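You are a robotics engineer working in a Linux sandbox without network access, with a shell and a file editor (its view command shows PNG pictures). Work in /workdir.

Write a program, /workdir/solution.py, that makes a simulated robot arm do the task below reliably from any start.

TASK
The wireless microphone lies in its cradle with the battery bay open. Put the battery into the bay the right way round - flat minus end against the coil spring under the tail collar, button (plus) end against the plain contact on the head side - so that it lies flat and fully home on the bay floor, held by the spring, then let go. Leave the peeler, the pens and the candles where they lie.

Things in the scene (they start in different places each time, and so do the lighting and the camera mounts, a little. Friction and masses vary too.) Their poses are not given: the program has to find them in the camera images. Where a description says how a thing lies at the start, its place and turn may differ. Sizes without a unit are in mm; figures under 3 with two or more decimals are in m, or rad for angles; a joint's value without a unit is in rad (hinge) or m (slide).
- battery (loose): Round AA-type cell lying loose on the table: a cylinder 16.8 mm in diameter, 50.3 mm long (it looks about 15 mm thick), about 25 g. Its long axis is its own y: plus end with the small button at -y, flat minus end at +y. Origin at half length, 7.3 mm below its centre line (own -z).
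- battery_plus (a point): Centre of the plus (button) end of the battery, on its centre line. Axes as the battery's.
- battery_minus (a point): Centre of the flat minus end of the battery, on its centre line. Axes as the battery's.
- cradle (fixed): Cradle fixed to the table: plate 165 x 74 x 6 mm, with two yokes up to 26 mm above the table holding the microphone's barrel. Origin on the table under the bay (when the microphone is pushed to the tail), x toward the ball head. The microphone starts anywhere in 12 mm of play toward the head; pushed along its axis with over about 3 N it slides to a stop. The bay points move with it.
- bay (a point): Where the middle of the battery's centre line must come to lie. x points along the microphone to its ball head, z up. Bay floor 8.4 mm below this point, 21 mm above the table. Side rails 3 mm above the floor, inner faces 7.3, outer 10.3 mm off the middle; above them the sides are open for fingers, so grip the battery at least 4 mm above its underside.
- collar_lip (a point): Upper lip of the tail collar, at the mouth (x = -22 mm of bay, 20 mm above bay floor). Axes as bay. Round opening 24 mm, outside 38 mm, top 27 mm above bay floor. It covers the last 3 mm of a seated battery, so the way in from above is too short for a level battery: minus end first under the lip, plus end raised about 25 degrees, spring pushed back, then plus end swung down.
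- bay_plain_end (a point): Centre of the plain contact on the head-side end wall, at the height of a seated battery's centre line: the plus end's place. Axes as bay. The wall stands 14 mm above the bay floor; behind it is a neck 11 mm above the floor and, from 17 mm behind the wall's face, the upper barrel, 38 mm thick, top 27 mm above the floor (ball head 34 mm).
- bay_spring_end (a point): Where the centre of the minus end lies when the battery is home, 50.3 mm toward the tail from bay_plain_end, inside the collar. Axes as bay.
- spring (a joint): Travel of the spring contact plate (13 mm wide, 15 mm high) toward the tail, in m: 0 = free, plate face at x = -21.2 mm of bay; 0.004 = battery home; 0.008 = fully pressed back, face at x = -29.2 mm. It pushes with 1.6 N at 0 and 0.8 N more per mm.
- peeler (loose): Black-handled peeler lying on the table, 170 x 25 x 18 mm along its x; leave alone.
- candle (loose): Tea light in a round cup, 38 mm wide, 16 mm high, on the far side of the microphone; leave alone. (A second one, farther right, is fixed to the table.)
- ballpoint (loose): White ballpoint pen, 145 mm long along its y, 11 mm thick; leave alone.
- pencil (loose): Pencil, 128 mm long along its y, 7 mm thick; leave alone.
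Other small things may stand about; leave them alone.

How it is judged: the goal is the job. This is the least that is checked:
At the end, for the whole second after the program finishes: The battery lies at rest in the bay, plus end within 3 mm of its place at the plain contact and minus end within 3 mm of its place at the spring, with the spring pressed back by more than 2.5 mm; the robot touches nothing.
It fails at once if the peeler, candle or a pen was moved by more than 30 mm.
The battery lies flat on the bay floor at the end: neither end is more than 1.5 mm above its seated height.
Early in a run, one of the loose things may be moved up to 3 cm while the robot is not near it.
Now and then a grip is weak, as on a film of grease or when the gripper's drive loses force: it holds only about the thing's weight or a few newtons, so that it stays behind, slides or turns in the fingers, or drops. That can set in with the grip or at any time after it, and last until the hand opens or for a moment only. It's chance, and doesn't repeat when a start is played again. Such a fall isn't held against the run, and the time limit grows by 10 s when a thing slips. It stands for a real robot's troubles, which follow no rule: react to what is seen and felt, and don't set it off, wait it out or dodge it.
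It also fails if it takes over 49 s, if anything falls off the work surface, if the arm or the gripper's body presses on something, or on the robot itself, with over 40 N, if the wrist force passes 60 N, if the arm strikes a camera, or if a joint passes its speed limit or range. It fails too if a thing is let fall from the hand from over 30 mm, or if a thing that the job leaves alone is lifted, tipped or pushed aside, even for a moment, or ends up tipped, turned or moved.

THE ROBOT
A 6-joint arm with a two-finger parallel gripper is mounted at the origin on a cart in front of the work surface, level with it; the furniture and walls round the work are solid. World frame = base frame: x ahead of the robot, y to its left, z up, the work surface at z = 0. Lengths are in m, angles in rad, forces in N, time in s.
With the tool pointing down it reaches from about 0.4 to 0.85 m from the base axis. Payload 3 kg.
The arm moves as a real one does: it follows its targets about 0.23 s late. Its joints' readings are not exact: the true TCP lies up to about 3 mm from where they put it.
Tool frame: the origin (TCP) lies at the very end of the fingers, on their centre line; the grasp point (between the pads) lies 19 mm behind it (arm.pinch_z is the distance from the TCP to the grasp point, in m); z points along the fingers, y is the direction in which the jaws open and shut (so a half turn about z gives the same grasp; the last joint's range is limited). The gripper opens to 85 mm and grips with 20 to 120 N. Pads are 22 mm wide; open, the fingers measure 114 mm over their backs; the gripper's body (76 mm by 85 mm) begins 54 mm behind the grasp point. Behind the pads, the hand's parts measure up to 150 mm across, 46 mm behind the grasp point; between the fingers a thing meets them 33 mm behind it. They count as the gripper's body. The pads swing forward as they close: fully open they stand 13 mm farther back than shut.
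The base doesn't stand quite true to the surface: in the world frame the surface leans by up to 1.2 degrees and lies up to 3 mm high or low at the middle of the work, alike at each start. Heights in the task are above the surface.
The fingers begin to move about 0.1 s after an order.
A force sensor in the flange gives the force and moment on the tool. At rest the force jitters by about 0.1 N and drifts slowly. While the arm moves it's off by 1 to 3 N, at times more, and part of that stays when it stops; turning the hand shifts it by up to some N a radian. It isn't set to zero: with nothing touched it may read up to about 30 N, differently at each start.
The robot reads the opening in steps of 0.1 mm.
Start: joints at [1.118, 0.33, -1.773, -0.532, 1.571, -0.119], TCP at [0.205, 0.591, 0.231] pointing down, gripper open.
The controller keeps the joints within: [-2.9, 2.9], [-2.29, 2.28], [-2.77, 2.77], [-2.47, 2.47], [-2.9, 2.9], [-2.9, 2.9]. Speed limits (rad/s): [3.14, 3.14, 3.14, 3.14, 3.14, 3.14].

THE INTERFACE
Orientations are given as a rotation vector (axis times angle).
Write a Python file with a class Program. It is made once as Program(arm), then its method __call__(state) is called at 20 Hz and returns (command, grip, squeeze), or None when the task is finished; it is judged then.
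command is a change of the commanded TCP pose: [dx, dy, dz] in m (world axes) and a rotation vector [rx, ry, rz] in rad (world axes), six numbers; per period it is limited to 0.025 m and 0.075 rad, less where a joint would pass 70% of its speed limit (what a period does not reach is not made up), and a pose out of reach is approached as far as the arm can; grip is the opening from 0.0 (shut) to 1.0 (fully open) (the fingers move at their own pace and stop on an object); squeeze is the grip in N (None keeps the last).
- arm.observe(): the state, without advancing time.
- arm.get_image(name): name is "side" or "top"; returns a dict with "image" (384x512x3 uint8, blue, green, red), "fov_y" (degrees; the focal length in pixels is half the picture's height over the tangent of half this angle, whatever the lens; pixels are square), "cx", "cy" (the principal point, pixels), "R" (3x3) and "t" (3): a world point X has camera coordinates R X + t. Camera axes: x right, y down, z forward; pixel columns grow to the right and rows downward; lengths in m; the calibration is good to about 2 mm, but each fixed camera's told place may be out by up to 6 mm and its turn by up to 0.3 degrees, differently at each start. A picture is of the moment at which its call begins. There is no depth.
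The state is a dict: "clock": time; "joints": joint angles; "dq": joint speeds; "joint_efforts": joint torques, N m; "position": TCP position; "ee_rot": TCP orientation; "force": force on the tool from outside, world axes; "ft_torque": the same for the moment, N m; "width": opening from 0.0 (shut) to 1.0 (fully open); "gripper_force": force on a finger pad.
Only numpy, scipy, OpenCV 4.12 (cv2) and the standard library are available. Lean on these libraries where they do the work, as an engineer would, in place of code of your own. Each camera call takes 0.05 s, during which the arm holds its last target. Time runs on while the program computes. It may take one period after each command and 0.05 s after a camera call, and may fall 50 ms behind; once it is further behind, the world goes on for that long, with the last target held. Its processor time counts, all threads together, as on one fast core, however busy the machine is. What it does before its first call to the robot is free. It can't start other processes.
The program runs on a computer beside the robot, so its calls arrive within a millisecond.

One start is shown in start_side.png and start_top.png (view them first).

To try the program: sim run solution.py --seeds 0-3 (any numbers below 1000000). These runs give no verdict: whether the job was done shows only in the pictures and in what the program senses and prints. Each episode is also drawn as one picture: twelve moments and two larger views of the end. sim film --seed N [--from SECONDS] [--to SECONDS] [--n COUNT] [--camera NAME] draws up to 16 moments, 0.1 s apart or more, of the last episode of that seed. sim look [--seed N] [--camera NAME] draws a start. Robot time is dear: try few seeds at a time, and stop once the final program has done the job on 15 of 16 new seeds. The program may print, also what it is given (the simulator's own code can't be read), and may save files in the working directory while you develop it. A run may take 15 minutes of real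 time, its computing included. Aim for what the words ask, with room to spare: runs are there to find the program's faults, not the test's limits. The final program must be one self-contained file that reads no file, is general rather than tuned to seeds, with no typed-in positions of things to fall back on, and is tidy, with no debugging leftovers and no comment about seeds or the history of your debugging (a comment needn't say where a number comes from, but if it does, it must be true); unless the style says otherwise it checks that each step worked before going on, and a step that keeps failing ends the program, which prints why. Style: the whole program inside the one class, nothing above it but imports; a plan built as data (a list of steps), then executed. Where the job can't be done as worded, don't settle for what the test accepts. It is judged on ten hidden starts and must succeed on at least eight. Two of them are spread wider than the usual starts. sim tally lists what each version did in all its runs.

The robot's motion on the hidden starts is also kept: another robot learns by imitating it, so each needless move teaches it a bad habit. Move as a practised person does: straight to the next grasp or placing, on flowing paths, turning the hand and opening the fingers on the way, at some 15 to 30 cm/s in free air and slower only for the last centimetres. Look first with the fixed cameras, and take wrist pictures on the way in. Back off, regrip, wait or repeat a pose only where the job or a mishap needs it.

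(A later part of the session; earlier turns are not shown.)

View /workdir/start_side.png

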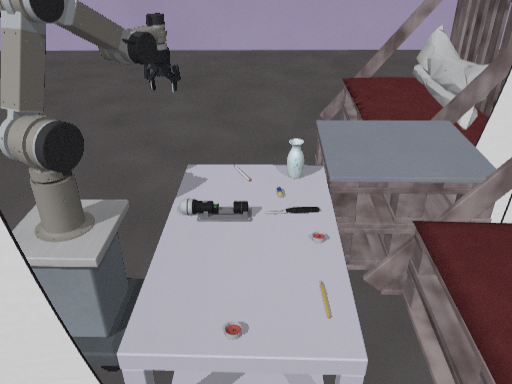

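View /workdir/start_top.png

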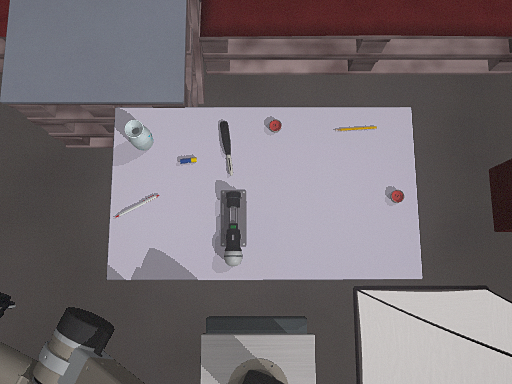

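```bash
cd /workdir; python3 - <<'E'
from util import *
for n in('ex1_0','ex2_3','ex3_5','ex3_8','ex3_9','ex3_10'):
    log,_=pickle.load(open(f'data/{n}.pkl','rb'));g=lambda k:np.array([l[k] for l in log]);F=g('force');R=Rot.from_rotvec(g('ee_rot')).as_matrix()
    A=np.concatenate([R,np.tile(np.eye(3),(len(F),1,1))],2);m=np.ones(len(F),bool)
    for i in range(5):
        x=np.linalg.lstsq(np.vstack([A[m].reshape(-1,6),np.eye(6)*.1]),np.r_[F[m].ravel(),np.zeros(6)],rcond=None)[0];e=F-A@x;m=np.linalg.norm(e,axis=1)<max(2.5,10-4*i)
    print(n,x,e[m].std(0),m.mean(),'end',e[-8:].mean(0))
E
for s in $(seq 100 129); do sim look --seed $s --camera top; done | awk '{print $2}' > /tmp/l.txt; python3 - <<'E'
import cv2,numpy as np,os
fs=open('/tmp/l.txt').read().split();ims=[cv2.imread(f)[90:300,95:445] for f in fs]
cv2.imwrite('/tmp/a.png',np.vstack([np.hstack(ims[i*5:i*5+5]) for i in range(6)]))
for f in fs: os.remove(f)
E
```

View /tmp/a.png

```text
ex1_0 [  5.31  -0.76   0.13   2.9    2.87 -12.87] [0.49 0.5  0.61] 0.9178082191780822 end [-5.57  2.44  6.  ]
ex2_3 [ 0.75  0.38 -3.14  2.59 -0.5  -2.92] [0.52 0.41 0.49] 0.7890365448504983 end [ 0.43 -0.25 -0.09]
ex3_5 [  1.49  -1.45  -4.21   2.62 -11.39  -6.24] [0.52 0.61 0.69] 0.9351851851851852 end [-0.11 -0.36 -0.12]
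ex3_8 [-4.01 -1.42 -1.09  2.52  4.11  5.52] [0.49 0.57 0.56] 0.9311926605504587 end [ 0.33 -0.27 -0.32]
ex3_9 [ 0.17  2.01  0.51 -6.18 -2.19 -5.43] [0.49 0.53 0.72] 0.9448818897637795 end [ 0.12 -0.54 -0.15]
ex3_10 [-0.15 -1.65  0.38  3.96 13.27  8.15] [0.48 0.51 0.66] 0.9377593360995851 end [ 0.13 -0.43  0.23]
```

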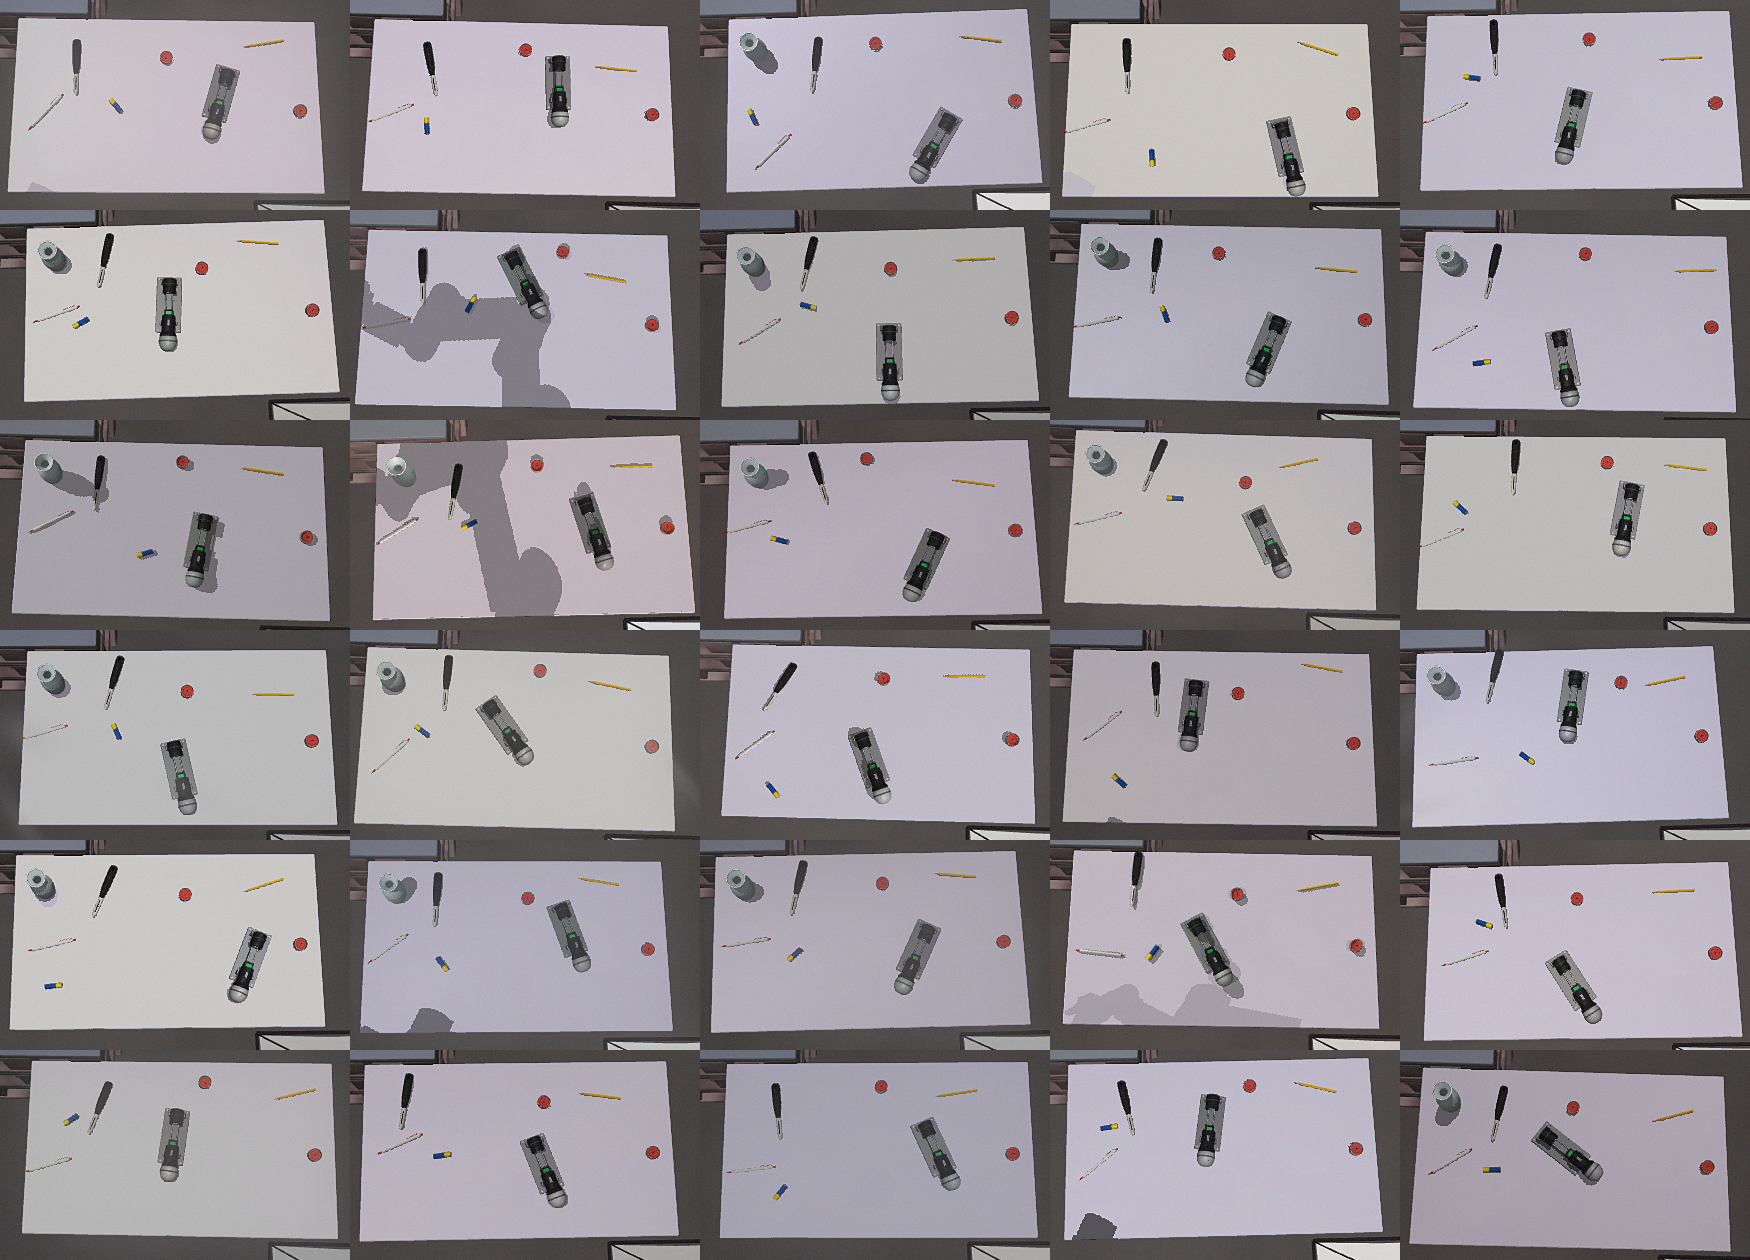

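```bash
cd /workdir; cat > solution.py <<'E'
import cv2
import numpy as np
from scipy.ndimage import map_coordinates
from scipy.optimize import least_squares, minimize
from scipy.spatial.transform import Rotation
from scipy.special import expit


class Program:
    """Put the battery into the microphone's bay, minus end first.

    A frame is a pair (origin, rotation matrix). The battery's frame has its origin at the
    middle of the minus face, x toward the plus end and z up. A pose of the hand is the vector
    (x, y, z, tilt about world x, tilt about world y, yaw), with the yaw not wrapped.
    """

    PERIOD = 0.05
    MAX_SETBACKS = 4

    # The work surface, z = a + b x + c y, measured by touch; it is alike at each start.
    SURFACE = np.array([0.00507, -0.00616, 0.00793])

    # Battery: the label is yellow at the flat minus end and blue up to the button.
    LENGTH, RADIUS, LABEL_RADIUS = 0.0503, 0.0084, 0.0073
    LABEL_EDGES = (0.0, 0.0163, 0.049)

    # Microphone, in the bay's frame.
    BAY_HEIGHT = 0.0294
    MOUTH_X, WALL_X, SPRING_STOP_X, GREEN_X = -0.022, 0.02515, -0.0292, 0.0355
    WALL_HEIGHT, PLAY = 0.014, 0.012

    # Hand.
    FULL_OPENING, READY_OPENING, SQUEEZE = 0.085, 0.026, 60.0
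    GRIP = np.array([0.029, 0.0, -0.0033])  # the TCP in the held battery's frame
    CAP_RADIUS, CAP_SPAN = 0.0306, (-0.290, -0.246)  # the wrist's dark cap, along tool z

    # Insertion.
    ENTRY_TILT = np.radians(25)
    ENTRY_X = -0.017
    ABOVE_RAILS, ABOVE_FLOOR = 0.005, 0.0005
    STOP_FORCE, SEAT_FORCE, BUMP_FORCE, JAM_FORCE = 11.0, 9.0, 10.0, 35.0

    # Arm, identified from its readings.
    JOINT_AXES = np.array([[0, 0, 1], [0, 1, 0], [0, -1, 0], [0, 1, 0], [0, 0, 1], [0, -1, 0]])
    LINKS = np.array([[0, 0.0742, 0.27552], [0, 0, 0.3619], [0, 0, 0.31484],
                      [0, 0, 0.23202], [0, -0.2269, 0], [0, 0, 0]])
    FLANGE = np.array([[0, -1, 0], [0, 0, -1], [1, 0, 0]])
    JOINT_LIMITS = np.array([2.9, 2.28, 2.77, 2.47, 2.9, 2.9]) - 0.015
    WRIST_RANGE = 2.86
    START_SAG = np.array([0.6, 0.55, 0.1, 0.7, 0.0, 1.6]) * 1e-3  # joints minus targets at rest
    DRY_FRICTION = np.array([15.4, 29.4, 16.0, 7.67, 1.56, 1.32])
    VISCOUS_FRICTION = np.array([7.7, 12.7, 5.4, 3.2, 0.6, 0.5])
    HALF_BAND = np.array([4.75, 4.75, 4.75, 4.75, 3.8, 3.3]) * 1e-3  # servo error that overcomes it
    FOLLOW = 0.29  # share of the way to its target that the servo goes in a period
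    WIND_UP = 0.2  # share of its error that the servo's integrator gains in a period

    def __init__(self, arm):
        cv2.setNumThreads(1)
        self.arm = arm
        self.job = None
        self.up = self._unit(np.r_[-self.SURFACE[1:], 1.0])

        # A step returns None if it worked, or else what went wrong. Then the steps listed
        # beside it take the place of the rest of the plan.
        start_over = [self.let_go, self.stand_back, self.reassess]
        self.fetch = [self.reach, self.grasp]
        self.enter = [self.carry, self.lower]
        self.insert = [self.push, self.swing, self.seat]
        self.finish = [self.let_go, self.verify]
        self.plan = [self.survey] + self.fetch + self.enter + self.insert + self.finish
        self.remedies = {
            self.survey: [self.survey] + self.plan[1:],
            self.reach: start_over,
            self.grasp: start_over,
            self.carry: [self.put_down] + start_over,
            self.lower: start_over,
            self.push: start_over,
            self.swing: start_over,
            self.seat: start_over,
            self.press: start_over,
            self.verify: [self.stand_back, self.reassess],
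            self.reassess: [self.stand_back, self.reassess],
        }

    def __call__(self, state):
        self.state = state
        if self.job is None:
            self._start()
            self.job = self._execute()
        self._feel()
        if next(self.job, "over") == "over":
            return None
        return self._servo(), self.opening / self.FULL_OPENING, self.SQUEEZE

    def _start(self):
        joints = self.state["joints"] - self.START_SAG
        self.aimed = self.wanted = self.followed = joints
        self.sent = [joints, joints]
        self.sent_at = self.state["clock"] - self.PERIOD
        self.band_side = np.zeros(6)
        self.delicate = False
        self._hold(self._pose(*self._forward(joints)[:2], joints[0] - joints[5]))
        self.opening = self.FULL_OPENING
        self.in_air = True
        self.bias = np.r_[np.zeros(3), self.state["force"]]
        self.bias_spread = np.diag([9.0] * 3 + [100.0] * 3)
        self.cap_views = []
        self.top_error = np.zeros(6)
        self.side_shift = np.zeros(2)
        self.on_table = True
        self.mic_pixels = None

    def _execute(self):
        setbacks = 0
        while self.plan:
            self.step = self.plan.pop(0)
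            trouble = yield from self.step()
            if trouble:
                print(f"{self.step.__name__}: {trouble}")
                setbacks += 1
                if setbacks > self.MAX_SETBACKS:
                    print("Giving up: the job keeps failing.")
                    return
                self._stop()
                self.plan = list(self.remedies[self.step])
        print("The battery is home.")

    # ------------------------------------------------------------------ steps of the job

    def survey(self):
        """Find the microphone and the battery before moving."""
        top, side = self._look("top"), self._look("side")
        yield
        if not self._find_microphone(top):
            return "the microphone is not to be seen"
        self.first_side, self.first_mic_pixels = side, self.mic_pixels
        if not self._find_battery_on_table(top):
            return "the battery is not to be seen"

    def reach(self):
        """Go to the battery; on the way, watch it and calibrate the top camera on the wrist."""
        self.in_air = True
        looks = self._plan_reach()
        while self._moving():
            if looks and self._now() >= looks[0]:
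                looks.pop(0)
                top = self._look("top")
                self._calibrate_top(top)
                if self.on_table:
                    self._find_battery_on_table(top)
                target = self._grasp_pose(self.goal[5])
                change = np.abs(target - self.goal)
                if self._now() < self.arrival - 0.5 and change[5] < 0.5:
                    self._aim(target, self.arrival - self._now())
                elif change[:3].max() < 0.006 and change[5] < 0.15:
                    self._aim(target, 0.35)
                else:
                    self._hold(self._pose_now())
                    looks = self._plan_reach()
            if np.linalg.norm(self.force) > self.BUMP_FORCE:
                return "the hand bumped into something"
            yield
        yield from self._settle(0.001)

    def grasp(self):
        """Close on the battery; open and close once more if the grip feels weak."""
        self.in_air = False
        ready = self.opening
        for opening, limit in ((0.0, 0.6), (ready, 0.3), (0.0, 0.6)):
            self.opening = opening
            deadline = self._now() + limit
            while self._now() < deadline:
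                yield
                if opening == 0.0 and self._holding() and self._grip_is_firm():
                    self.pick_pose = self.goal.copy()
                    return None
            if opening == 0.0 and not self._holding():
                return "the fingers missed the battery"
        return "the grip stays weak"

    def carry(self):
        """Lift the battery, take it over the bay and tilt it, checking how it sits in the hand."""
        entry = self._entry_pose()
        over = np.r_[entry[:2], entry[2] + 0.042, self.goal[3:5], entry[5]]
        lift = np.r_[self.goal[:2], over[2], self.goal[3:]]
        travel = self._pace(lift, over)
        self._aim(lift, 0.8)
        self._aim(over, travel, delay=0.35)
        self._aim(np.r_[over[:3], entry[3:]], 0.9, delay=travel - 0.5)
        self._aim(entry, 0.9, delay=travel + 0.15)
        start = self._now()
        looks = [(start + travel - 0.25, "top"), (start + travel + 0.2, "side")]
        while self._moving():
            self.in_air = self._now() > start + 0.7
            if looks and self._now() >= looks[0][0]:
                name = looks.pop(0)[1]
                shot = self._look(name)
                if name == "top":
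                    self._calibrate_top(shot)
                    self._aim(self._entry_pose(), 0.4)
                    self._calibrate_side()
                elif not self._sits_true(shot):
                    return "the battery has shifted in the fingers"
            if not self._holding():
                return "the battery has left the fingers"
            if self.in_air and np.linalg.norm(self.force) > self.BUMP_FORCE:
                return "the battery bumped into something"
            yield

    def lower(self):
        """Feel the minus end down between the rails."""
        self.place = np.array([self.ENTRY_X, 0.0, self.ABOVE_RAILS])
        self.tilt = self.ENTRY_TILT
        yield from self._settle(0.0012)
        self.in_air = False
        deadline = self._now() + 4.0
        while True:
            force = self._bay_force()
            if self.place[2] <= self.ABOVE_FLOOR and np.abs(force[1:]).max() < 3.0:
                return None
            if self._now() > deadline:
                return "the battery does not go between the rails"
            sink = np.clip(0.002 * (3.5 - force[2]), -0.002, 0.007)
            sink = min(sink, (self.place[2] - self.ABOVE_FLOOR + 1e-6) / self.PERIOD)
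            if trouble := self._guide(0.0, self._give(force[1], 1.0), -sink):
                return trouble
            yield

    def push(self):
        """Slide under the lip until microphone and spring are both at their stops."""
        self.in_air = False
        sprung = []
        while True:
            force = self._bay_force()
            if force[0] > self.STOP_FORCE:
                break
            if self.place[0] < self.SPRING_STOP_X - self.PLAY - 0.004:
                return "the spring's stop is not felt"
            if force[0] > 4.0:
                sprung.append(self.place[0])
            self.tilt = min(self.tilt + 0.15 * self.PERIOD, self.ENTRY_TILT)
            speed = np.clip(0.003 * (8.5 - force[0]), 0.003, 0.016)
            if trouble := self._guide(-speed, self._give(force[1], 1.5), self._give(force[2], 3.5)):
                return trouble
            yield
        if not sprung or sprung[0] - self.place[0] < 0.003:
            return "something other than the spring stops the battery"

    def swing(self):
        """Swing the plus end down past the wall, then let the spring come most of the way back."""
        start_tilt, progress, duration = self.tilt, 0.0, 2.2
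        deadline = self._now() + 2 * duration
        past_wall = None
        while progress < 1.0:
            force = self._bay_force()
            if self._now() > deadline:
                return "the plus end does not pass the wall"
            progress += self.PERIOD / duration * np.clip((14.0 - force[2]) / 6.0, 0.0, 1.0)
            self.tilt = start_tilt * (1.0 - self._ease(progress))
            if self.tilt > np.radians(9):
                along = np.clip(0.0004 * (force[0] - self.STOP_FORCE), -0.002, 0.003)
            else:
                past_wall = past_wall or progress
                along = 0.002 / ((1.0 - past_wall) * duration)
            if trouble := self._guide(along, self._give(force[1], 2.0), self._give(force[2], 7.0)):
                return trouble
            yield

    def seat(self):
        """Press the battery onto the floor; if it stops short, follow up with the fingertips."""
        while self._bay_force()[2] < self.SEAT_FORCE or abs(self._bay_force()[1]) > 5.0:
            force = self._bay_force()
            if self.place[2] < -0.004:
                return "the bay floor is not felt"
            sink = np.clip(0.0006 * (self.SEAT_FORCE + 2.0 - force[2]), -0.002, 0.003)
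            if trouble := self._guide(0.0, self._give(force[1], 2.0), -sink):
                return trouble
            yield
        self.seat_height = self._height_in_bay() - self.GRIP[2]
        if abs(self.seat_height) > 0.001:
            self.plan = [self.let_go, self.press] + self.finish

    def let_go(self):
        """Open the fingers and draw them clear."""
        self.in_air = False
        self.delicate = False
        was_holding = self._holding()
        self.opening = self.READY_OPENING
        if was_holding:
            deadline = self._now() + 0.4
            while self._width() < 0.02 and self._now() < deadline:
                yield
        away = -self._frame(self.goal)[1][:, 2]
        rise = max(0.085 - self._height(self.goal[:3]), 0.0) / away[2]
        if rise > 0.005:
            self._aim(self.goal + np.r_[rise * away, 0, 0, 0], 0.8)
        yield from self._finish_moving()

    def verify(self):
        """Check in the side picture that the battery lies level in the bay."""
        yield
        origin, axes = self._bay()
        home = (origin + axes[:, 0] * (self.place[0] + 0.002), axes)
        side = self._look("side")
        found, match = self._fit_battery([side], home, "xzp", self._microphone_parts())
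        centre = self._in_bay(found, self.LENGTH / 2)
        pitch = np.arcsin(found[1][:, 0] @ axes[:, 2])
        self.verdict = (centre * 1e3, np.degrees(pitch), match)
        if match < 0.5 or abs(centre[2]) > 0.003 or abs(pitch) > np.radians(6):
            return "the battery is not seen lying in the bay"

    # ------------------------------------------------------------------ steps after a mishap

    def put_down(self):
        """Lay a badly held battery back where it was picked up."""
        if not self._holding():
            return None
        raised = np.r_[self.goal[:2], max(self.goal[2], self._entry_pose()[2] + 0.05), self.goal[3:]]
        over = np.r_[self.pick_pose[:2], raised[2], self.pick_pose[3:]]
        travel = self._pace(raised, over)
        self._aim(raised, 0.5)
        self._aim(over, travel, delay=0.2)
        self._aim(self.pick_pose + [0, 0, 0.035, 0, 0, 0], 0.7, delay=travel)
        yield from self._finish_moving()
        self.in_air, self.delicate = False, True
        while self.goal[2] > self.pick_pose[2] and self.force[2] < 4.0 and self._holding():
            self._hold(self.goal - [0, 0, 0.015 * self.PERIOD, 0, 0, 0])
            yield
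        self._stop()

    def stand_back(self):
        """Swing the arm aside so that the top camera sees the battery and the microphone."""
        self.in_air = True
        spots = [self.goal[:3], self._bay()[0]]
        side = self._look("side")
        if (pixels := self._spot_battery(side)) is not None:
            spots.append(self._on_level(side, pixels[1], self.RADIUS))
        bearing = min(max(np.arctan2(y, x) for x, y, _ in spots) + 0.4, 1.2)
        yaw = np.clip(self.goal[5], bearing - 2.8, bearing + 2.5)
        aside = np.array([0.55 * np.cos(bearing), 0.55 * np.sin(bearing), 0.14, 0, 0, yaw])
        self._aim(aside, self._pace(self.goal, aside))
        yield from self._finish_moving()

    def reassess(self):
        """See where the battery has got to, and plan the rest of the job from there."""
        yield
        top, side = self._look("top"), self._look("side")
        self._find_microphone(top)
        self._calibrate_side()
        found = self._find_battery_in_space(top, side)
        if found is None:
            return "the battery is not to be seen"
        self.battery, self.on_table = found, False
        minus, plus = self._in_bay(found, 0.0), self._in_bay(found, self.LENGTH)
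        in_bay = (max(abs(minus[1]), abs(plus[1])) < 0.006 and minus[2] < 0.004
                  and -0.035 < minus[0] < 0.0 < plus[0])
        if in_bay and plus[2] < 0.011:
            self.place = np.array([minus[0] - 0.002, 0.0, 0.0])
            self.plan = [self.press] + self.finish
        elif in_bay:
            # It leans from the floor onto the wall.
            self.tilt = np.arctan2(self.WALL_HEIGHT, self.WALL_X - minus[0] - 0.003)
            self.place = np.array([minus[0] - self.RADIUS * np.sin(self.tilt), 0.0, 0.0])
            self.battery = self._battery_at(self.place, self.tilt)
            self.place[2] = self.ABOVE_FLOOR
            self.plan = self.fetch + self.insert + self.finish
        else:
            middle = found[0] + found[1][:, 0] * self.LENGTH / 2
            if self._height(middle) < self.RADIUS + 0.003 or not self._over_cradle(middle):
                self.on_table = self._find_battery_on_table(top)
            self.plan = self.fetch + self.enter + self.insert + self.finish

    def press(self):
        """Press a battery that is caught between spring and wall flat, with the shut fingers."""
        self.in_air, self.opening = True, 0.0
        origin, axes = self._bay()
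        middle = origin + axes[:, 0] * (self.place[0] + 0.03) + axes[:, 1] * self.place[1]
        options = [self._pose(middle + 0.02 * self.up, axes @ np.diag([sign, -sign, -1]), self.goal[5])
                   for sign in (1, -1)]
        start = min(options, key=lambda pose: abs(pose[5] - self.goal[5]) + 9 * self._overturn(pose))
        over = np.r_[start[:2], start[2] + 0.03, start[3:]]
        travel = self._pace(self.goal, over)
        self._aim(over, travel)
        self._aim(start, 0.7, delay=travel - 0.3)
        yield from self._finish_moving()
        self.in_air, self.delicate = False, True
        while self._bay_force()[2] < 14.0 and self._height_in_bay() > self.RADIUS - 0.003:
            speed = 0.004 if self._height_in_bay() < self.RADIUS + 0.003 else 0.008
            self._hold(self.goal - np.r_[speed * self.PERIOD * self.up, 0, 0, 0])
            yield
        self._stop()
        if abs(self._height_in_bay() - self.RADIUS) > 0.002:
            return "the battery does not go flat"

    # ------------------------------------------------------------------ grasp and insertion

    def _plan_reach(self):
        """Choose the grasp that turns the wrist least, set off, and give the times for looking."""
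        options = []
        for self.facing in (1, -1):
            for turn in (-np.pi, np.pi):
                exact = self._hand_pose(self.battery, turn)
                pick = self._grasp_pose(turn)
                for entry_turn in (-np.pi, np.pi):
                    entry = self._hand_pose(self._battery_at(np.zeros(3), 0.0), entry_turn)
                    skew = abs(pick[5] - exact[5])
                    cost = (0.6 * abs(pick[5] - self.goal[5]) + abs(entry[5] - pick[5]) + 15 * skew
                            + 100 * self._overturn(entry, margin=0.15))
                    options.append((cost, self.facing, pick[5], entry[5], skew))
        _, self.facing, yaw, self.bay_yaw, skew = min(options)
        self.opening = self.READY_OPENING + 0.03 * skew
        target = self._grasp_pose(yaw)
        height = np.clip(self.goal[2] - target[2], 0.04, 0.09)
        over = target + np.r_[height * self.battery[1][:, 2], 0, 0, 0]
        travel = self._pace(self.goal, over)
        descent = 0.7 + 9 * height
        self._aim(over, travel)
        self._aim(target, descent, delay=travel - min(0.4 * descent, 0.4 * travel))
        self.arrival = self._now() + travel
        return [self.arrival + offset for offset in (-0.8, -0.3, 0.1) if offset > 0.3 - travel]

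    def _grasp_pose(self, yaw_near):
        """The hand on the battery; where the wrist cannot turn so far, the pads align it."""
        pose = self._hand_pose(self.battery, yaw_near)
        pose[5] += np.sign(self._wrist_angle(pose)) * self._overturn(pose)
        return pose

    def _wrist_angle(self, pose):
        bearing = np.arctan2(pose[1], pose[0]) - np.arcsin(self.LINKS[0, 1] / np.hypot(*pose[:2]))
        return bearing - pose[5]

    def _overturn(self, pose, margin=0.0):
        return max(abs(self._wrist_angle(pose)) + margin - self.WRIST_RANGE, 0.0)

    def _hand_pose(self, battery, yaw_near):
        origin, axes = battery
        hand = axes @ np.diag([self.facing, -self.facing, -1])
        return self._pose(origin + axes @ self.GRIP, hand, yaw_near)

    def _battery_at(self, place, tilt):
        """The battery's frame, given in the bay the x of the top of its minus face, its y, the
        height of that face's bottom above the floor, and how far the plus end is raised."""
        origin, axes = self._bay()
        centre = place + self.RADIUS * np.array([np.sin(tilt), 0.0, np.cos(tilt) - 1.0])
        return origin + axes @ centre, axes @ Rotation.from_euler("y", -tilt).as_matrix()

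    def _entry_pose(self):
        place = np.array([self.ENTRY_X, 0.0, self.ABOVE_RAILS])
        return self._hand_pose(self._battery_at(place, self.ENTRY_TILT), self.bay_yaw)

    def _guide(self, *velocity):
        """Move the held battery in the bay for one period; say so if something is amiss."""
        if not self._holding():
            return "the battery has left the fingers"
        if np.linalg.norm(self.force) > self.JAM_FORCE or abs(self.place[1]) > 0.006:
            return "the battery is jammed"
        self.delicate = True
        self.place = self.place + np.array(velocity) * self.PERIOD
        self._hold(self._hand_pose(self._battery_at(self.place, self.tilt), self.goal[5]))

    @staticmethod
    def _give(force, tolerated):
        """The speed at which to yield to a force."""
        return np.clip(0.0004 * (force - np.clip(force, -tolerated, tolerated)), -0.003, 0.003)

    def _bay_force(self):
        return self.force @ self._bay()[1]

    def _height_in_bay(self):
        return (self.state["position"] - self._bay()[0]) @ self.up

    def _in_bay(self, battery, along):
        origin, axes = self._bay()
        return (battery[0] + along * battery[1][:, 0] - origin) @ axes

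    def _over_cradle(self, point):
        origin, axes = self._bay()
        x, y, _ = (point - origin) @ axes
        return -0.085 < x < 0.1 and abs(y) < 0.04

    def _width(self):
        return self.state["width"] * self.FULL_OPENING

    def _holding(self):
        return self.opening == 0.0 and 0.01 < self._width() < 0.019

    def _grip_is_firm(self):
        return self.state["gripper_force"] > 0.6 * self.SQUEEZE

    def _feel(self):
        """Contact force: the reading less an offset, part of it fixed in the hand and part in
        the world, which a Kalman filter learns while the hand is in the air."""
        model = np.hstack([Rotation.from_rotvec(self.state["ee_rot"]).as_matrix(), np.eye(3)])
        self.force = self.state["force"] - model @ self.bias
        self.bias_spread = self.bias_spread + np.diag([0.0] * 3 + [0.003] * 3)
        if self.in_air and np.linalg.norm(self.force) < 4.0:
            spread = model @ self.bias_spread @ model.T + 0.36 * np.eye(3)
            gain = self.bias_spread @ model.T @ np.linalg.inv(spread)
            self.bias = self.bias + gain @ self.force
            self.bias_spread = (np.eye(6) - gain @ model) @ self.bias_spread

    # ------------------------------------------------------------------ motion

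    def _now(self):
        return self.state["clock"]

    @staticmethod
    def _ease(progress):
        progress = np.clip(progress, 0.0, 1.0)
        return progress * progress * (3.0 - 2.0 * progress)

    @staticmethod
    def _pace(start, end):
        """Duration of a move through free air."""
        change = end - start
        distance, turn = np.linalg.norm(change[:3]), np.linalg.norm(change[3:])
        return max(distance / 0.2, turn / 0.88, 0.5 + 3.0 * distance)

    def _hold(self, pose):
        self.goal, self.strokes = pose, []

    def _aim(self, pose, duration, delay=0.0):
        """Add a smooth stroke that ends at the pose. Strokes that overlap in time blend."""
        self.strokes.append((self._now() + delay, duration, pose - self.goal))
        self.goal = pose

    def _pose_now(self):
        left = [change * (1.0 - self._ease((self._now() - start) / duration))
                for start, duration, change in self.strokes]
        return self.goal - sum(left)

    def _moving(self):
        return any(self._now() < start + duration for start, duration, _ in self.strokes)

    def _finish_moving(self):
        while self._moving():
            yield

    def _settle(self, tolerance):
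        deadline = self._now() + 0.8
        while self._now() < deadline and np.linalg.norm(self.state["position"] - self.goal[:3]) > tolerance:
            yield

    def _stop(self):
        """End the motion: in contact, where the arm is; in the air, where it is bound."""
        pose = self._pose_now()
        if np.linalg.norm(self.force) > 4.0:
            self.wanted = self.state["joints"]
            pose = self._pose(*self._forward(self.wanted)[:2], pose[5])
        self._hold(pose)

    @staticmethod
    def _frame(pose):
        turn = Rotation.from_rotvec([pose[3], pose[4], 0.0]) * Rotation.from_euler("xz", [np.pi, pose[5]])
        return pose[:3], turn.as_matrix()

    @staticmethod
    def _pose(position, axes, yaw_near):
        lean = Rotation.align_vectors([-axes[:, 2]], [[0.0, 0.0, 1.0]])[0]
        x, y, _ = lean.inv().apply(axes[:, 0])
        yaw = yaw_near + (np.arctan2(y, x) - yaw_near + np.pi) % (2 * np.pi) - np.pi
        return np.r_[position, lean.as_rotvec()[:2], yaw]

    def _forward(self, joints):
        """The TCP's position, axes and Jacobian."""
        turns = Rotation.from_rotvec(self.JOINT_AXES * joints[:, None]).as_matrix()
        position, axes, pivots, spins = np.zeros(3), np.eye(3), [], []
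        for turn, axis, link in zip(turns, self.JOINT_AXES, self.LINKS):
            pivots.append(position)
            spins.append(axes @ axis)
            axes = axes @ turn
            position = position + axes @ link
        jacobian = np.hstack([np.cross(spins, position - np.array(pivots)), spins]).T
        return position, axes @ self.FLANGE, jacobian

    @staticmethod
    def _difference(start, end):
        return np.r_[end[0] - start[0], Rotation.from_matrix(end[1] @ start[1].T).as_rotvec()]

    def _inverse(self, frame, joints):
        for _ in range(3):
            *reached, jacobian = self._forward(joints)
            step = np.linalg.solve(jacobian.T @ jacobian + 1e-5 * np.eye(6),
                                   jacobian.T @ self._difference(reached, frame))
            joints = np.clip(joints + step, -self.JOINT_LIMITS, self.JOINT_LIMITS)
        return joints

    @staticmethod
    def _gravity_torque(joints):
        upper = joints[1]
        fore = upper - joints[2]
        last = fore + joints[3]
        wrist = -5.66 * np.sin(last) - 0.6 * np.cos(last)
        elbow = wrist - 20.6 * np.sin(fore)
        return np.array([0.0, elbow - 44.9 * np.sin(upper), -elbow, wrist, 0.0, 0.0])

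    def _servo(self):
        """The command for this period, with the joints' dry friction made up for.

        A joint that reverses stands still until its target has crossed a dead band worth some
        5 mm at the TCP, and in contact the arm's own integrator does not help. The torques tell
        where in its band each joint is; the target is put at the edge the joint has to go to.
        """
        state = self.state
        for _ in range(max(round((self._now() - self.sent_at) / self.PERIOD), 1) - 1):
            self.followed = self.followed + self.FOLLOW * (self.sent[0] - self.followed)
            self.wanted = self.wanted + self.FOLLOW * (self.aimed - self.wanted)
            self.sent = [self.sent[1], self.sent[1]]
        self.sent_at = self._now()

        # Where the joints should be when this command takes effect.
        self.aimed = self._inverse(self._frame(self._pose_now()), self.aimed)
        advance = (0.7 if self.delicate else self.FOLLOW) * (self.aimed - self.wanted)
        self.band_side = np.clip(self.band_side + advance / 0.0003, -1.0, 1.0)
        speed = np.abs(advance).max() / self.PERIOD
        slow = np.clip((0.35 - speed) / 0.15, 0.0, 1.0)
        winding = self.WIND_UP * slow * np.clip((6.0 - np.linalg.norm(self.force)) / 2.0, 0.0, 1.0)

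        # Run the servo's model through the two commands that are still on their way.
        joints, followed = state["joints"], self.followed
        friction = state["joint_efforts"] - self._gravity_torque(joints) - self.VISCOUS_FRICTION * state["dq"]
        integral = joints + friction / self.DRY_FRICTION * self.HALF_BAND - followed
        for target in self.sent:
            integral = integral + winding * (followed - joints)
            followed = followed + self.FOLLOW * (target - followed)
            joints = np.clip(joints, followed + integral - self.HALF_BAND, followed + integral + self.HALF_BAND)

        share = 1.0 if self.delicate else slow
        shortfall = self.wanted - followed + share * (self.band_side * self.HALF_BAND - integral)
        target = followed + (advance + 0.4 * shortfall - share * winding * (followed - joints)) / self.FOLLOW
        target = np.clip(target, -self.JOINT_LIMITS, self.JOINT_LIMITS)
        self.wanted = self.wanted + advance

        # Stay inside what one period can do, so that the command is carried out in full.
        last = self.sent[1]
        start = self._forward(last)[:2]
        command = self._difference(start, self._forward(target)[:2])
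        excess = max(np.linalg.norm(command[:3]) / 0.024, np.linalg.norm(command[3:]) / 0.072,
                     np.abs(target - last).max() / 0.1, 1.0)
        target = last + (target - last) / excess
        self.followed = self.followed + self.FOLLOW * (self.sent[0] - self.followed)
        self.sent = [last, target]
        return self._difference(start, self._forward(target)[:2])

    # ------------------------------------------------------------------ cameras

    def _look(self, name):
        """A picture in which the table is white, with the hand's frame at that moment."""
        state = self.arm.observe()
        shot = dict(self.arm.get_image(name), name=name)
        self.state = self.arm.observe()
        shot["hand"] = state["position"], Rotation.from_rotvec(state["ee_rot"]).as_matrix()
        shot["focal"] = shot["image"].shape[0] / 2 / np.tan(np.radians(shot["fov_y"]) / 2)
        outline = self._project(shot, np.array([[0.3, -0.45, 0], [0.85, -0.45, 0], [0.85, 0.45, 0], [0.3, 0.45, 0]]))
        shot["work"] = cv2.fillConvexPoly(np.zeros(shot["image"].shape[:2], np.uint8), outline.astype(np.int32), 1)
        table = np.percentile(shot["image"][shot["work"] > 0][::7], 70, axis=0)
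        shot["colour"] = shot["image"] / table.astype(np.float32)
        return shot

    def _camera(self, shot, error=None):
        """The corrected camera: its place, its rotation and its principal point."""
        place, turn, centre = -shot["R"].T @ shot["t"], shot["R"], np.array([shot["cx"], shot["cy"]])
        if shot["name"] == "side":
            return place, turn, centre + self.side_shift
        error = self.top_error if error is None else error
        return place + error[:3], cv2.Rodrigues(error[3:])[0] @ turn, centre

    def _project(self, shot, points, error=None):
        place, turn, centre = self._camera(shot, error)
        seen = (points - place) @ turn.T
        return seen[..., :2] / seen[..., 2:] * shot["focal"] + centre

    def _ray(self, shot, pixel):
        place, turn, centre = self._camera(shot)
        return place, self._unit(np.r_[(pixel - centre) / shot["focal"], 1.0] @ turn)

    def _height(self, point):
        return point @ self.up - self.SURFACE[0]

    def _on_level(self, shot, pixel, height):
        place, direction = self._ray(shot, pixel)
        return place + direction * (height - self._height(place)) / (direction @ self.up)

    @staticmethod
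    def _unit(vector):
        return vector / np.linalg.norm(vector)

    def _axes_along(self, direction):
        x = self._unit(direction)
        y = self._unit(np.cross(self.up, x))
        return np.column_stack([x, y, np.cross(x, y)])

    @staticmethod
    def _rings(frame, stations, radius):
        """Circles round a frame's x axis; their convex hull is a cylinder."""
        angles = np.linspace(0, 2 * np.pi, 24, endpoint=False)
        local = [np.c_[np.full(24, x), radius * np.cos(angles), radius * np.sin(angles)] for x in stations]
        return frame[0] + np.array(local) @ frame[1].T

    @staticmethod
    def _box(frame, xs, ys, zs):
        return frame[0] + np.array([[x, y, z] for x in xs for y in ys for z in zs]) @ frame[1].T

    @staticmethod
    def _hull(pixels):
        """Corners, sides and outward normals of the pixels' convex hull."""
        corners = cv2.convexHull(pixels.reshape(-1, 2).astype(np.float32))[:, 0].astype(float)
        sides = np.roll(corners, -1, axis=0) - corners
        return corners, sides, sides[:, ::-1] * [1, -1] / np.hypot(*sides.T)[:, None]

    def _outside(self, pixels, query):
        """How far the query pixels lie outside the pixels' convex hull; negative inside."""
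        corners, _, normals = self._hull(pixels)
        return (query @ normals.T - (corners * normals).sum(axis=1)).max(axis=-1)

    def _align_outline(self, shot, parts, anchors, contrast, may_turn=False):
        """Slide the outline of some convex parts onto a dark shape in the picture.

        Gives where the anchor points then lie in the picture, and how strong the edge is.
        """
        shapes = [self._project(shot, part) for part in parts]
        points, normals = [], []
        for shape in shapes:
            corners, sides, outward = self._hull(shape)
            lengths = np.hypot(*sides.T)
            ends = np.cumsum(lengths)
            along = np.arange(0.0, ends[-1], 0.7)
            side = np.searchsorted(ends, along)
            edge = corners[side] + sides[side] * (1 - (ends[side] - along) / lengths[side])[:, None]
            free = np.ones(len(edge), bool)
            for other in shapes:
                if other is not shape:
                    free &= self._outside(other, edge) > 0.7
            points.append(edge[free])
            normals.append(outward[side][free])
        points, normals = np.vstack(points), np.vstack(normals)
        anchors = self._project(shot, anchors)
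        low, high = points.min(axis=0).astype(int) - 10, points.max(axis=0).astype(int) + 10
        if low.min() < 0 or np.any(high >= shot["image"].shape[1::-1]):
            return anchors, 0.0
        patch = shot["colour"][low[1]:high[1], low[0]:high[0]].max(axis=2)
        black = np.percentile(patch, 4)
        patch = cv2.GaussianBlur(np.clip((patch - black) / (contrast * (1 - black)), 0, 1), (0, 0), 0.8)
        probes = np.array([points + 0.8 * normals, points - 0.8 * normals])
        middle = points.mean(axis=0)

        def moved(pixels, x, y, turn=0.0):
            return pixels + [x, y] + (pixels - middle)[..., ::-1] * [-turn, turn] / 30

        def weakness(motion):
            at = moved(probes, *motion) - low
            outer, inner = map_coordinates(patch, [at[..., 1], at[..., 0]], order=1)
            return (inner - outer).mean()

        start = min(([x, y] for x in range(-6, 7) for y in range(-6, 7)), key=weakness) + [0] * may_turn
        simplex = start + 0.5 * np.eye(len(start) + 1, len(start), -1)
        best = minimize(weakness, start, method="Nelder-Mead", options={"initial_simplex": simplex, "xatol": 0.02})
        return moved(anchors, *best.x), -best.fun

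    def _calibrate_top(self, top):
        """Correct the top camera's place and turn by where it sees the cap on the wrist."""
        position, axes = top["hand"]
        cap = self._rings((position, axes[:, [2, 0, 1]]), self.CAP_SPAN, self.CAP_RADIUS)
        centre = cap.mean(axis=(0, 1))
        pixel, strength = self._align_outline(top, [cap], centre, contrast=0.45)
        self.last_cap = (pixel, strength)
        if strength < 0.15:
            return
        view = {key: top[key] for key in ("R", "t", "cx", "cy", "focal", "name")}
        self.cap_views.append((view, centre, pixel, 0.15 if strength > 0.3 else 0.4))

        def misfit(error):
            seen = [(self._project(view, point, error * 1e-3) - pixel) / noise
                    for view, point, pixel, noise in self.cap_views]
            return np.concatenate([error / 3.0] + seen)

        before = top | {"battery": self._project(top, self._rings(self.battery, (0.0, self.LENGTH), 0.0)[:, 0])}
        self.top_error = least_squares(misfit, self.top_error * 1e3, loss="soft_l1", xtol=1e-3).x * 1e-3
        if self.on_table:
            minus, plus = (self._on_level(top, pixel, self.RADIUS) for pixel in before["battery"])
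            self.battery = minus, self._axes_along(plus - minus)

    def _calibrate_side(self):
        """Shift the side camera's picture so that it agrees with the top one on the microphone."""
        bay = self._bay(self.first_mic_pixels)
        pixel, _ = self._align_outline(self.first_side, self._microphone_parts(bay), bay[0], contrast=0.3)
        self.side_shift = self.side_shift + pixel - self._project(self.first_side, bay[0])

    # ------------------------------------------------------------------ the microphone

    def _bay(self, mic_pixels=None):
        """The bay's frame, from two pixels on its axis and the latest calibration."""
        top, pixels = mic_pixels or self.mic_pixels
        origin, ahead = (self._on_level(top, pixel, self.BAY_HEIGHT) for pixel in pixels)
        return origin, self._axes_along(ahead - origin)

    def _microphone_parts(self, bay=None):
        """The black parts: tail collar, neck and upper barrel."""
        origin, axes = bay or self._bay()
        axis = origin - 0.0004 * self.up, axes
        return [self._rings(axis, (-0.064, self.MOUTH_X), 0.019),
                self._box(axis, (self.WALL_X, 0.043), (-0.013, 0.013), (-0.011, 0.005)),
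                self._rings(axis, (0.042, 0.092), 0.019)]

    def _find_microphone(self, top):
        """Start from the green patch on the neck, then fit the outline of the black body."""
        blue, green, red = cv2.split(top["colour"])
        dark = 1.0 - np.clip(cv2.blur(red, (13, 13)), 0, 1)
        greenness = cv2.GaussianBlur(green - np.maximum(red, blue), (0, 0), 1.2) * dark * top["work"]
        _, peak, _, pixel = cv2.minMaxLoc(greenness)
        if peak < 0.03:
            return False
        patch = self._on_level(top, np.array(pixel, float), self.BAY_HEIGHT)
        body = np.array([[x, y, 0.0] for x in np.r_[-0.095:-0.06:0.005, 0.01:0.055:0.005] for y in (-0.014, 0.014)])
        turns = [self._axes_along(np.array([np.cos(a), np.sin(a), 0.0])) for a in np.radians(np.arange(0, 360, 2))]
        at = self._project(top, patch + body @ np.transpose(turns, (0, 2, 1)))
        axes = turns[map_coordinates(red, [at[..., 1], at[..., 0]], order=1).mean(axis=1).argmin()]
        bay = patch - self.GREEN_X * axes[:, 0], axes
        for _ in range(2):
            anchors = bay[0] + np.outer([0.0, 0.05], bay[1][:, 0])
            pixels, strength = self._align_outline(top, self._microphone_parts(bay), anchors, 0.3, may_turn=True)
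            bay = self._bay((top, pixels))
        self.mic_strength = strength
        if strength < 0.2:
            return False
        self.mic_pixels = top, pixels
        return True

    # ------------------------------------------------------------------ the battery

    @staticmethod
    def _label_colours(colour):
        blue, green, red = np.moveaxis(colour, -1, 0)
        return np.maximum([np.minimum(red, green) - blue, blue - np.maximum(red, green)], 0)

    def _spot_battery(self, shot):
        """The middles of the yellow and the blue part in the picture, or None."""
        yellow, blue = (cv2.GaussianBlur(layer, (0, 0), 1.2) for layer in self._label_colours(shot["colour"]))
        both = blue * np.minimum(cv2.dilate(yellow, np.ones((19, 19))), 0.15) * shot["work"]
        _, peak, _, (x, y) = cv2.minMaxLoc(both)
        if peak < 0.002 or min(x, y) < 14:
            return None
        middles = []
        for layer in (yellow, blue):
            patch = layer[y - 14:y + 15, x - 14:x + 15]
            _, labels = cv2.connectedComponents((patch > 0.5 * patch.max()).astype(np.uint8))
            blob = np.argwhere(labels == labels.flat[patch.argmax()])
            middles.append(blob.mean(axis=0)[::-1] + [x - 14, y - 14])
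        return middles

    def _battery_through(self, yellow, blue):
        axes = self._axes_along(blue - yellow)
        return blue - axes[:, 0] * np.mean(self.LABEL_EDGES[1:]), axes

    def _find_battery_on_table(self, top):
        pixels = self._spot_battery(top)
        if pixels is None:
            return False
        guess = self._battery_through(*(self._on_level(top, pixel, self.RADIUS) for pixel in pixels))
        found, match = self._fit_battery([top], guess, "xyt")
        self.last_match = match
        if match < 0.8:
            return False
        self.battery = found
        return True

    def _find_battery_in_space(self, top, side):
        above, aside = self._spot_battery(top), self._spot_battery(side)
        if above is None:
            return None
        heights = [self.RADIUS] * 2
        if aside is not None:
            for part in range(2):
                (place, ray), (other_place, other_ray) = self._ray(top, above[part]), self._ray(side, aside[part])
                depth = np.linalg.lstsq(np.c_[ray, -other_ray], other_place - place, rcond=None)[0][0]
                heights[part] = np.clip(self._height(place + depth * ray), self.RADIUS, 0.06)
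        guess = self._battery_through(*(self._on_level(top, *pair) for pair in zip(above, heights)))
        found, match = self._fit_battery([top, side], guess, "xyztp", self._microphone_parts())
        return found if match > 0.4 else None

    def _sits_true(self, side):
        """Whether the side picture shows the battery in the hand as it was grasped."""
        position, hand = side["hand"]
        axes = hand @ np.diag([self.facing, -self.facing, -1])
        near = np.sign((self._camera(side)[0] - position) @ axes[:, 1])
        finger = self._box((position, axes), (-0.012, 0.012), (0.006 * near, 0.019 * near), (0.0, 0.05))
        expected = position - axes @ self.GRIP, axes
        found, match = self._fit_battery([side], expected, "xzp", [finger])
        slide = (position - found[0]) @ found[1] - self.GRIP
        turn = np.arcsin(found[1][:, 0] @ axes[:, 2])
        self.in_hand = (slide * 1e3, np.degrees(turn), match)
        return match > 0.5 and abs(slide[0]) < 0.004 and abs(slide[2]) < 0.004 and abs(turn) < np.radians(8)

    def _fit_battery(self, shots, guess, freedoms, screens=()):
        """Fit the label's two colours to the pictures, leaving out what the screens may hide.

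        The freedoms are letters: slides along the guess's x, y, z, and its turn t and pitch p.
        Gives the frame found and the share of the colour in view that it accounts for.
        """
        middle = guess[0] + guess[1][:, 0] * self.LENGTH / 2
        views = []
        for shot in shots:
            x, y = np.clip(self._project(shot, middle).astype(int), 15, np.array(shot["image"].shape[1::-1]) - 16)
            grid = np.stack(np.meshgrid(np.arange(x - 15.0, x + 16), np.arange(y - 15.0, y + 16)), axis=-1)
            clear = np.ones(grid.shape[:2], bool)
            for screen in screens:
                clear &= self._outside(self._project(shot, screen), grid) > 0.5
            colours = self._label_colours(shot["colour"][y - 15:y + 16, x - 15:x + 16][clear])
            views.append((shot, grid[clear], np.maximum(colours - 0.02, 0) * [[0.5], [1.0]]))

        def frame(values):
            motion = np.zeros(5)
            motion[["xyztp".index(letter) for letter in freedoms]] = values
            axes = guess[1] @ cv2.Rodrigues(np.array([0.0, motion[4], motion[3]]) / 25)[0]
            return middle + guess[1] @ motion[:3] * 1e-3 - axes[:, 0] * self.LENGTH / 2, axes

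        def misfit(values):
            battery, parts = frame(values), [0.002 * np.asarray(values)]
            for shot, grid, colours in views:
                # Seen from one end, each band is what it adds to the outline of those before it.
                order = 1 if (self._camera(shot)[0] - middle) @ battery[1][:, 0] < 0 else -1
                edges = self.LABEL_EDGES[::order]
                rings = self._project(shot, self._rings(battery, (edges[0] - 0.02 * order,) + edges, self.LABEL_RADIUS))
                cover = [expit(-self._outside(rings[[0, ring]], grid) / 0.35) for ring in (1, 2, 3)]
                for band, colour in zip(np.diff(cover, axis=0)[::order], colours):
                    parts.append(colour - band * (band @ colour) / (band @ band + 0.5))
            return np.concatenate(parts)

        best = least_squares(misfit, np.zeros(len(freedoms)), jac=lambda values: np.transpose(
            [(misfit(values + step) - misfit(values - step)) / 0.2 for step in 0.1 * np.eye(len(values))]),
            max_nfev=8, ftol=1e-3)
        total = sum((colours ** 2).sum() for _, _, colours in views)
        return frame(best.x), (total - 2 * best.cost) / (total + 0.02)
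E
cat > vtest.py <<'E'
from util import *
import time,importlib,solution
from solution import Program
class Arm:
    def __init__(s,st,top,side): s.st=st;s.d={'top':top,'side':side}
    def observe(s): return s.st
    def get_image(s,n): return s.d[n]
def mk(st,top,side):
    p=Program(Arm(st,top,side));p.state=st;p._start();return p
def draw(p,shot,centre,parts,R=40,k=5):
    x,y=p._project(shot,centre).astype(int);im=cv2.resize(cv2.copyMakeBorder(shot['image'],R,R,R,R,0)[y:y+2*R,x:x+2*R],None,fx=k,fy=k,interpolation=0)
    for q in parts: cv2.polylines(im,[(((p._hull(p._project(shot,q))[0]-[x-R,y-R]+.5)*k-.5)*16).astype(np.int32)],True,(0,0,255),1,cv2.LINE_AA,4)
    return im
if __name__=='__main__':
  T=[]
  for s in range(16):
    d=load(s);p=mk(d['st'],d['top'][0],d['side'][0]);t=[time.process_time()]
    top,side=p._look('top'),p._look('side');t+=[time.process_time()]
    ok=p._find_microphone(top);t+=[time.process_time()];ok2=p._find_battery_on_table(top);t+=[time.process_time()]
    p.first_side,p.first_mic_pixels=side,p.mic_pixels;p._calibrate_side();t+=[time.process_time()]
    b=p._find_battery_in_space(top,side);t+=[time.process_time()]
    B,G,R=cv2.split(top['colour']);gs=G-np.maximum(R,B);uv=blob(top,'g');yy,xx=np.mgrid[:384,:512];m=np.hypot(xx-uv[0],yy-uv[1])<6;w=np.clip(gs/gs[m].max()-.15,0,1)*m
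    g=p._on_level(top,np.array([(w*xx).sum(),(w*yy).sum()])/w.sum(),.033);bay=p._bay()
    print(s,ok,ok2,'%.2f %.2f'%(p.mic_strength,p.last_match),'green',(g-bay[0])@bay[1]*1e3,'side',p.side_shift,'3d',(b[0]-p.battery[0])@p.battery[1]*1e3,np.degrees(b[1][:,0]@p.battery[1])[1:],np.round(np.diff(t)*1e3))
    if s in(0,4,6,8,10,11): T.append(np.vstack([draw(p,c,bay[0]+bay[1][:,0]*.015,p._microphone_parts(),R=32) for c in(top,side)]+[np.hstack([draw(p,c,p.battery[0]+p.battery[1][:,0]*.025,[p._rings(p.battery,(0,.049),.0073)],R=16) for c in(top,side)])]))
  cv2.imwrite('/tmp/a.png',np.hstack(T))
E
OMP_NUM_THREADS=1 python3 vtest.py
```

View /tmp/a.png

```text
0 True True 0.43 0.89 green [34.7  -0.08  3.6 ] side [-1.6   0.05] 3d [-0.95  0.43  3.91] [-0.21 -3.78] [ 7. 34. 19.  9. 70.]
1 True True 0.43 0.89 green [35.28 -0.16  3.6 ] side [2.71 2.89] 3d [-0.08 -0.52  3.31] [-0.05  0.04] [ 6. 32. 18.  9. 57.]
2 True True 0.39 0.85 green [35.34  0.09  3.6 ] side [-0.84 -0.94] 3d [ 0.62  0.04 -1.98] [-0.25  5.08] [ 5. 31. 18. 10. 78.]
3 True True 0.40 0.88 green [34.1   0.25  3.6 ] side [1.66 1.15] 3d [0.76 0.14 0.2 ] [0.27 3.93] [ 5. 32. 19.  9. 68.]
4 True True 0.42 0.88 green [35.09  0.2   3.6 ] side [0.92 1.31] 3d [-2.62 -1.21 10.44] [ 0.77 -6.09] [ 5. 31. 14.  9. 59.]
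5 True True 0.41 0.87 green [34.11  0.43  3.6 ] side [-0.14 -0.41] 3d [-0.21 -0.96  4.45] [ 1.16 -5.  ] [ 6. 30. 18.  9. 71.]
6 True True 0.41 0.89 green [35.57  0.14  3.6 ] side [ 1.19 -1.2 ] 3d [ 0.96 -0.38 -3.29] [0.56 7.55] [ 5. 29. 20.  9. 61.]
7 True True 0.41 0.89 green [35.27  0.22  3.6 ] side [-2.1   0.39] 3d [ 1.   -0.09  1.03] [0.96 6.27] [ 5. 31. 19.  8. 59.]
8 True True 0.44 0.88 green [35.13  0.29  3.6 ] side [0.73 1.83] 3d [0.44 0.4  1.51] [-0.47  2.01] [ 5. 30. 18.  9. 86.]
9 True True 0.44 0.88 green [33.64 -0.03  3.6 ] side [-4.05  0.34] 3d [0.84 0.6  3.2 ] [1.1 4.1] [ 5. 30. 14.  9. 45.]
10 True True 0.40 0.88 green [34.06 -0.13  3.6 ] side [ 0.28 -1.28] 3d [-0.41  0.61  2.85] [-0.22 -2.66] [ 5. 29. 17.  9. 84.]
11 True True 0.43 0.89 green [34.2  -0.26  3.6 ] side [ 3.3  -0.64] 3d [ 1.47 -0.24  1.79] [-0.18  5.54] [ 4. 29. 20.  9. 53.]
12 True True 0.43 0.89 green [33.96  0.34  3.6 ] side [-1.57  1.07] 3d [ 0.95 -0.48  2.27] [-0.1   1.82] [ 5. 28. 20.  9. 54.]
13 True True 0.40 0.88 green [35.01  0.52  3.6 ] side [-2.52 -0.21] 3d [-0.47 -0.47  2.65] [ 0.63 -1.18] [ 5. 28. 20.  9. 54.]
14 True True 0.42 0.89 green [35.5   0.45  3.6 ] side [-1.13  3.13] 3d [-1.48  0.78  5.56] [-0.64 -3.74] [ 5. 29. 20.  9. 64.]
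15 True True 0.43 0.88 green [33.77 -0.02  3.6 ] side [0.09 1.49] 3d [ 0.51 -0.47  3.62] [-0.4   1.66] [ 5. 30. 17.  9. 56.]
```

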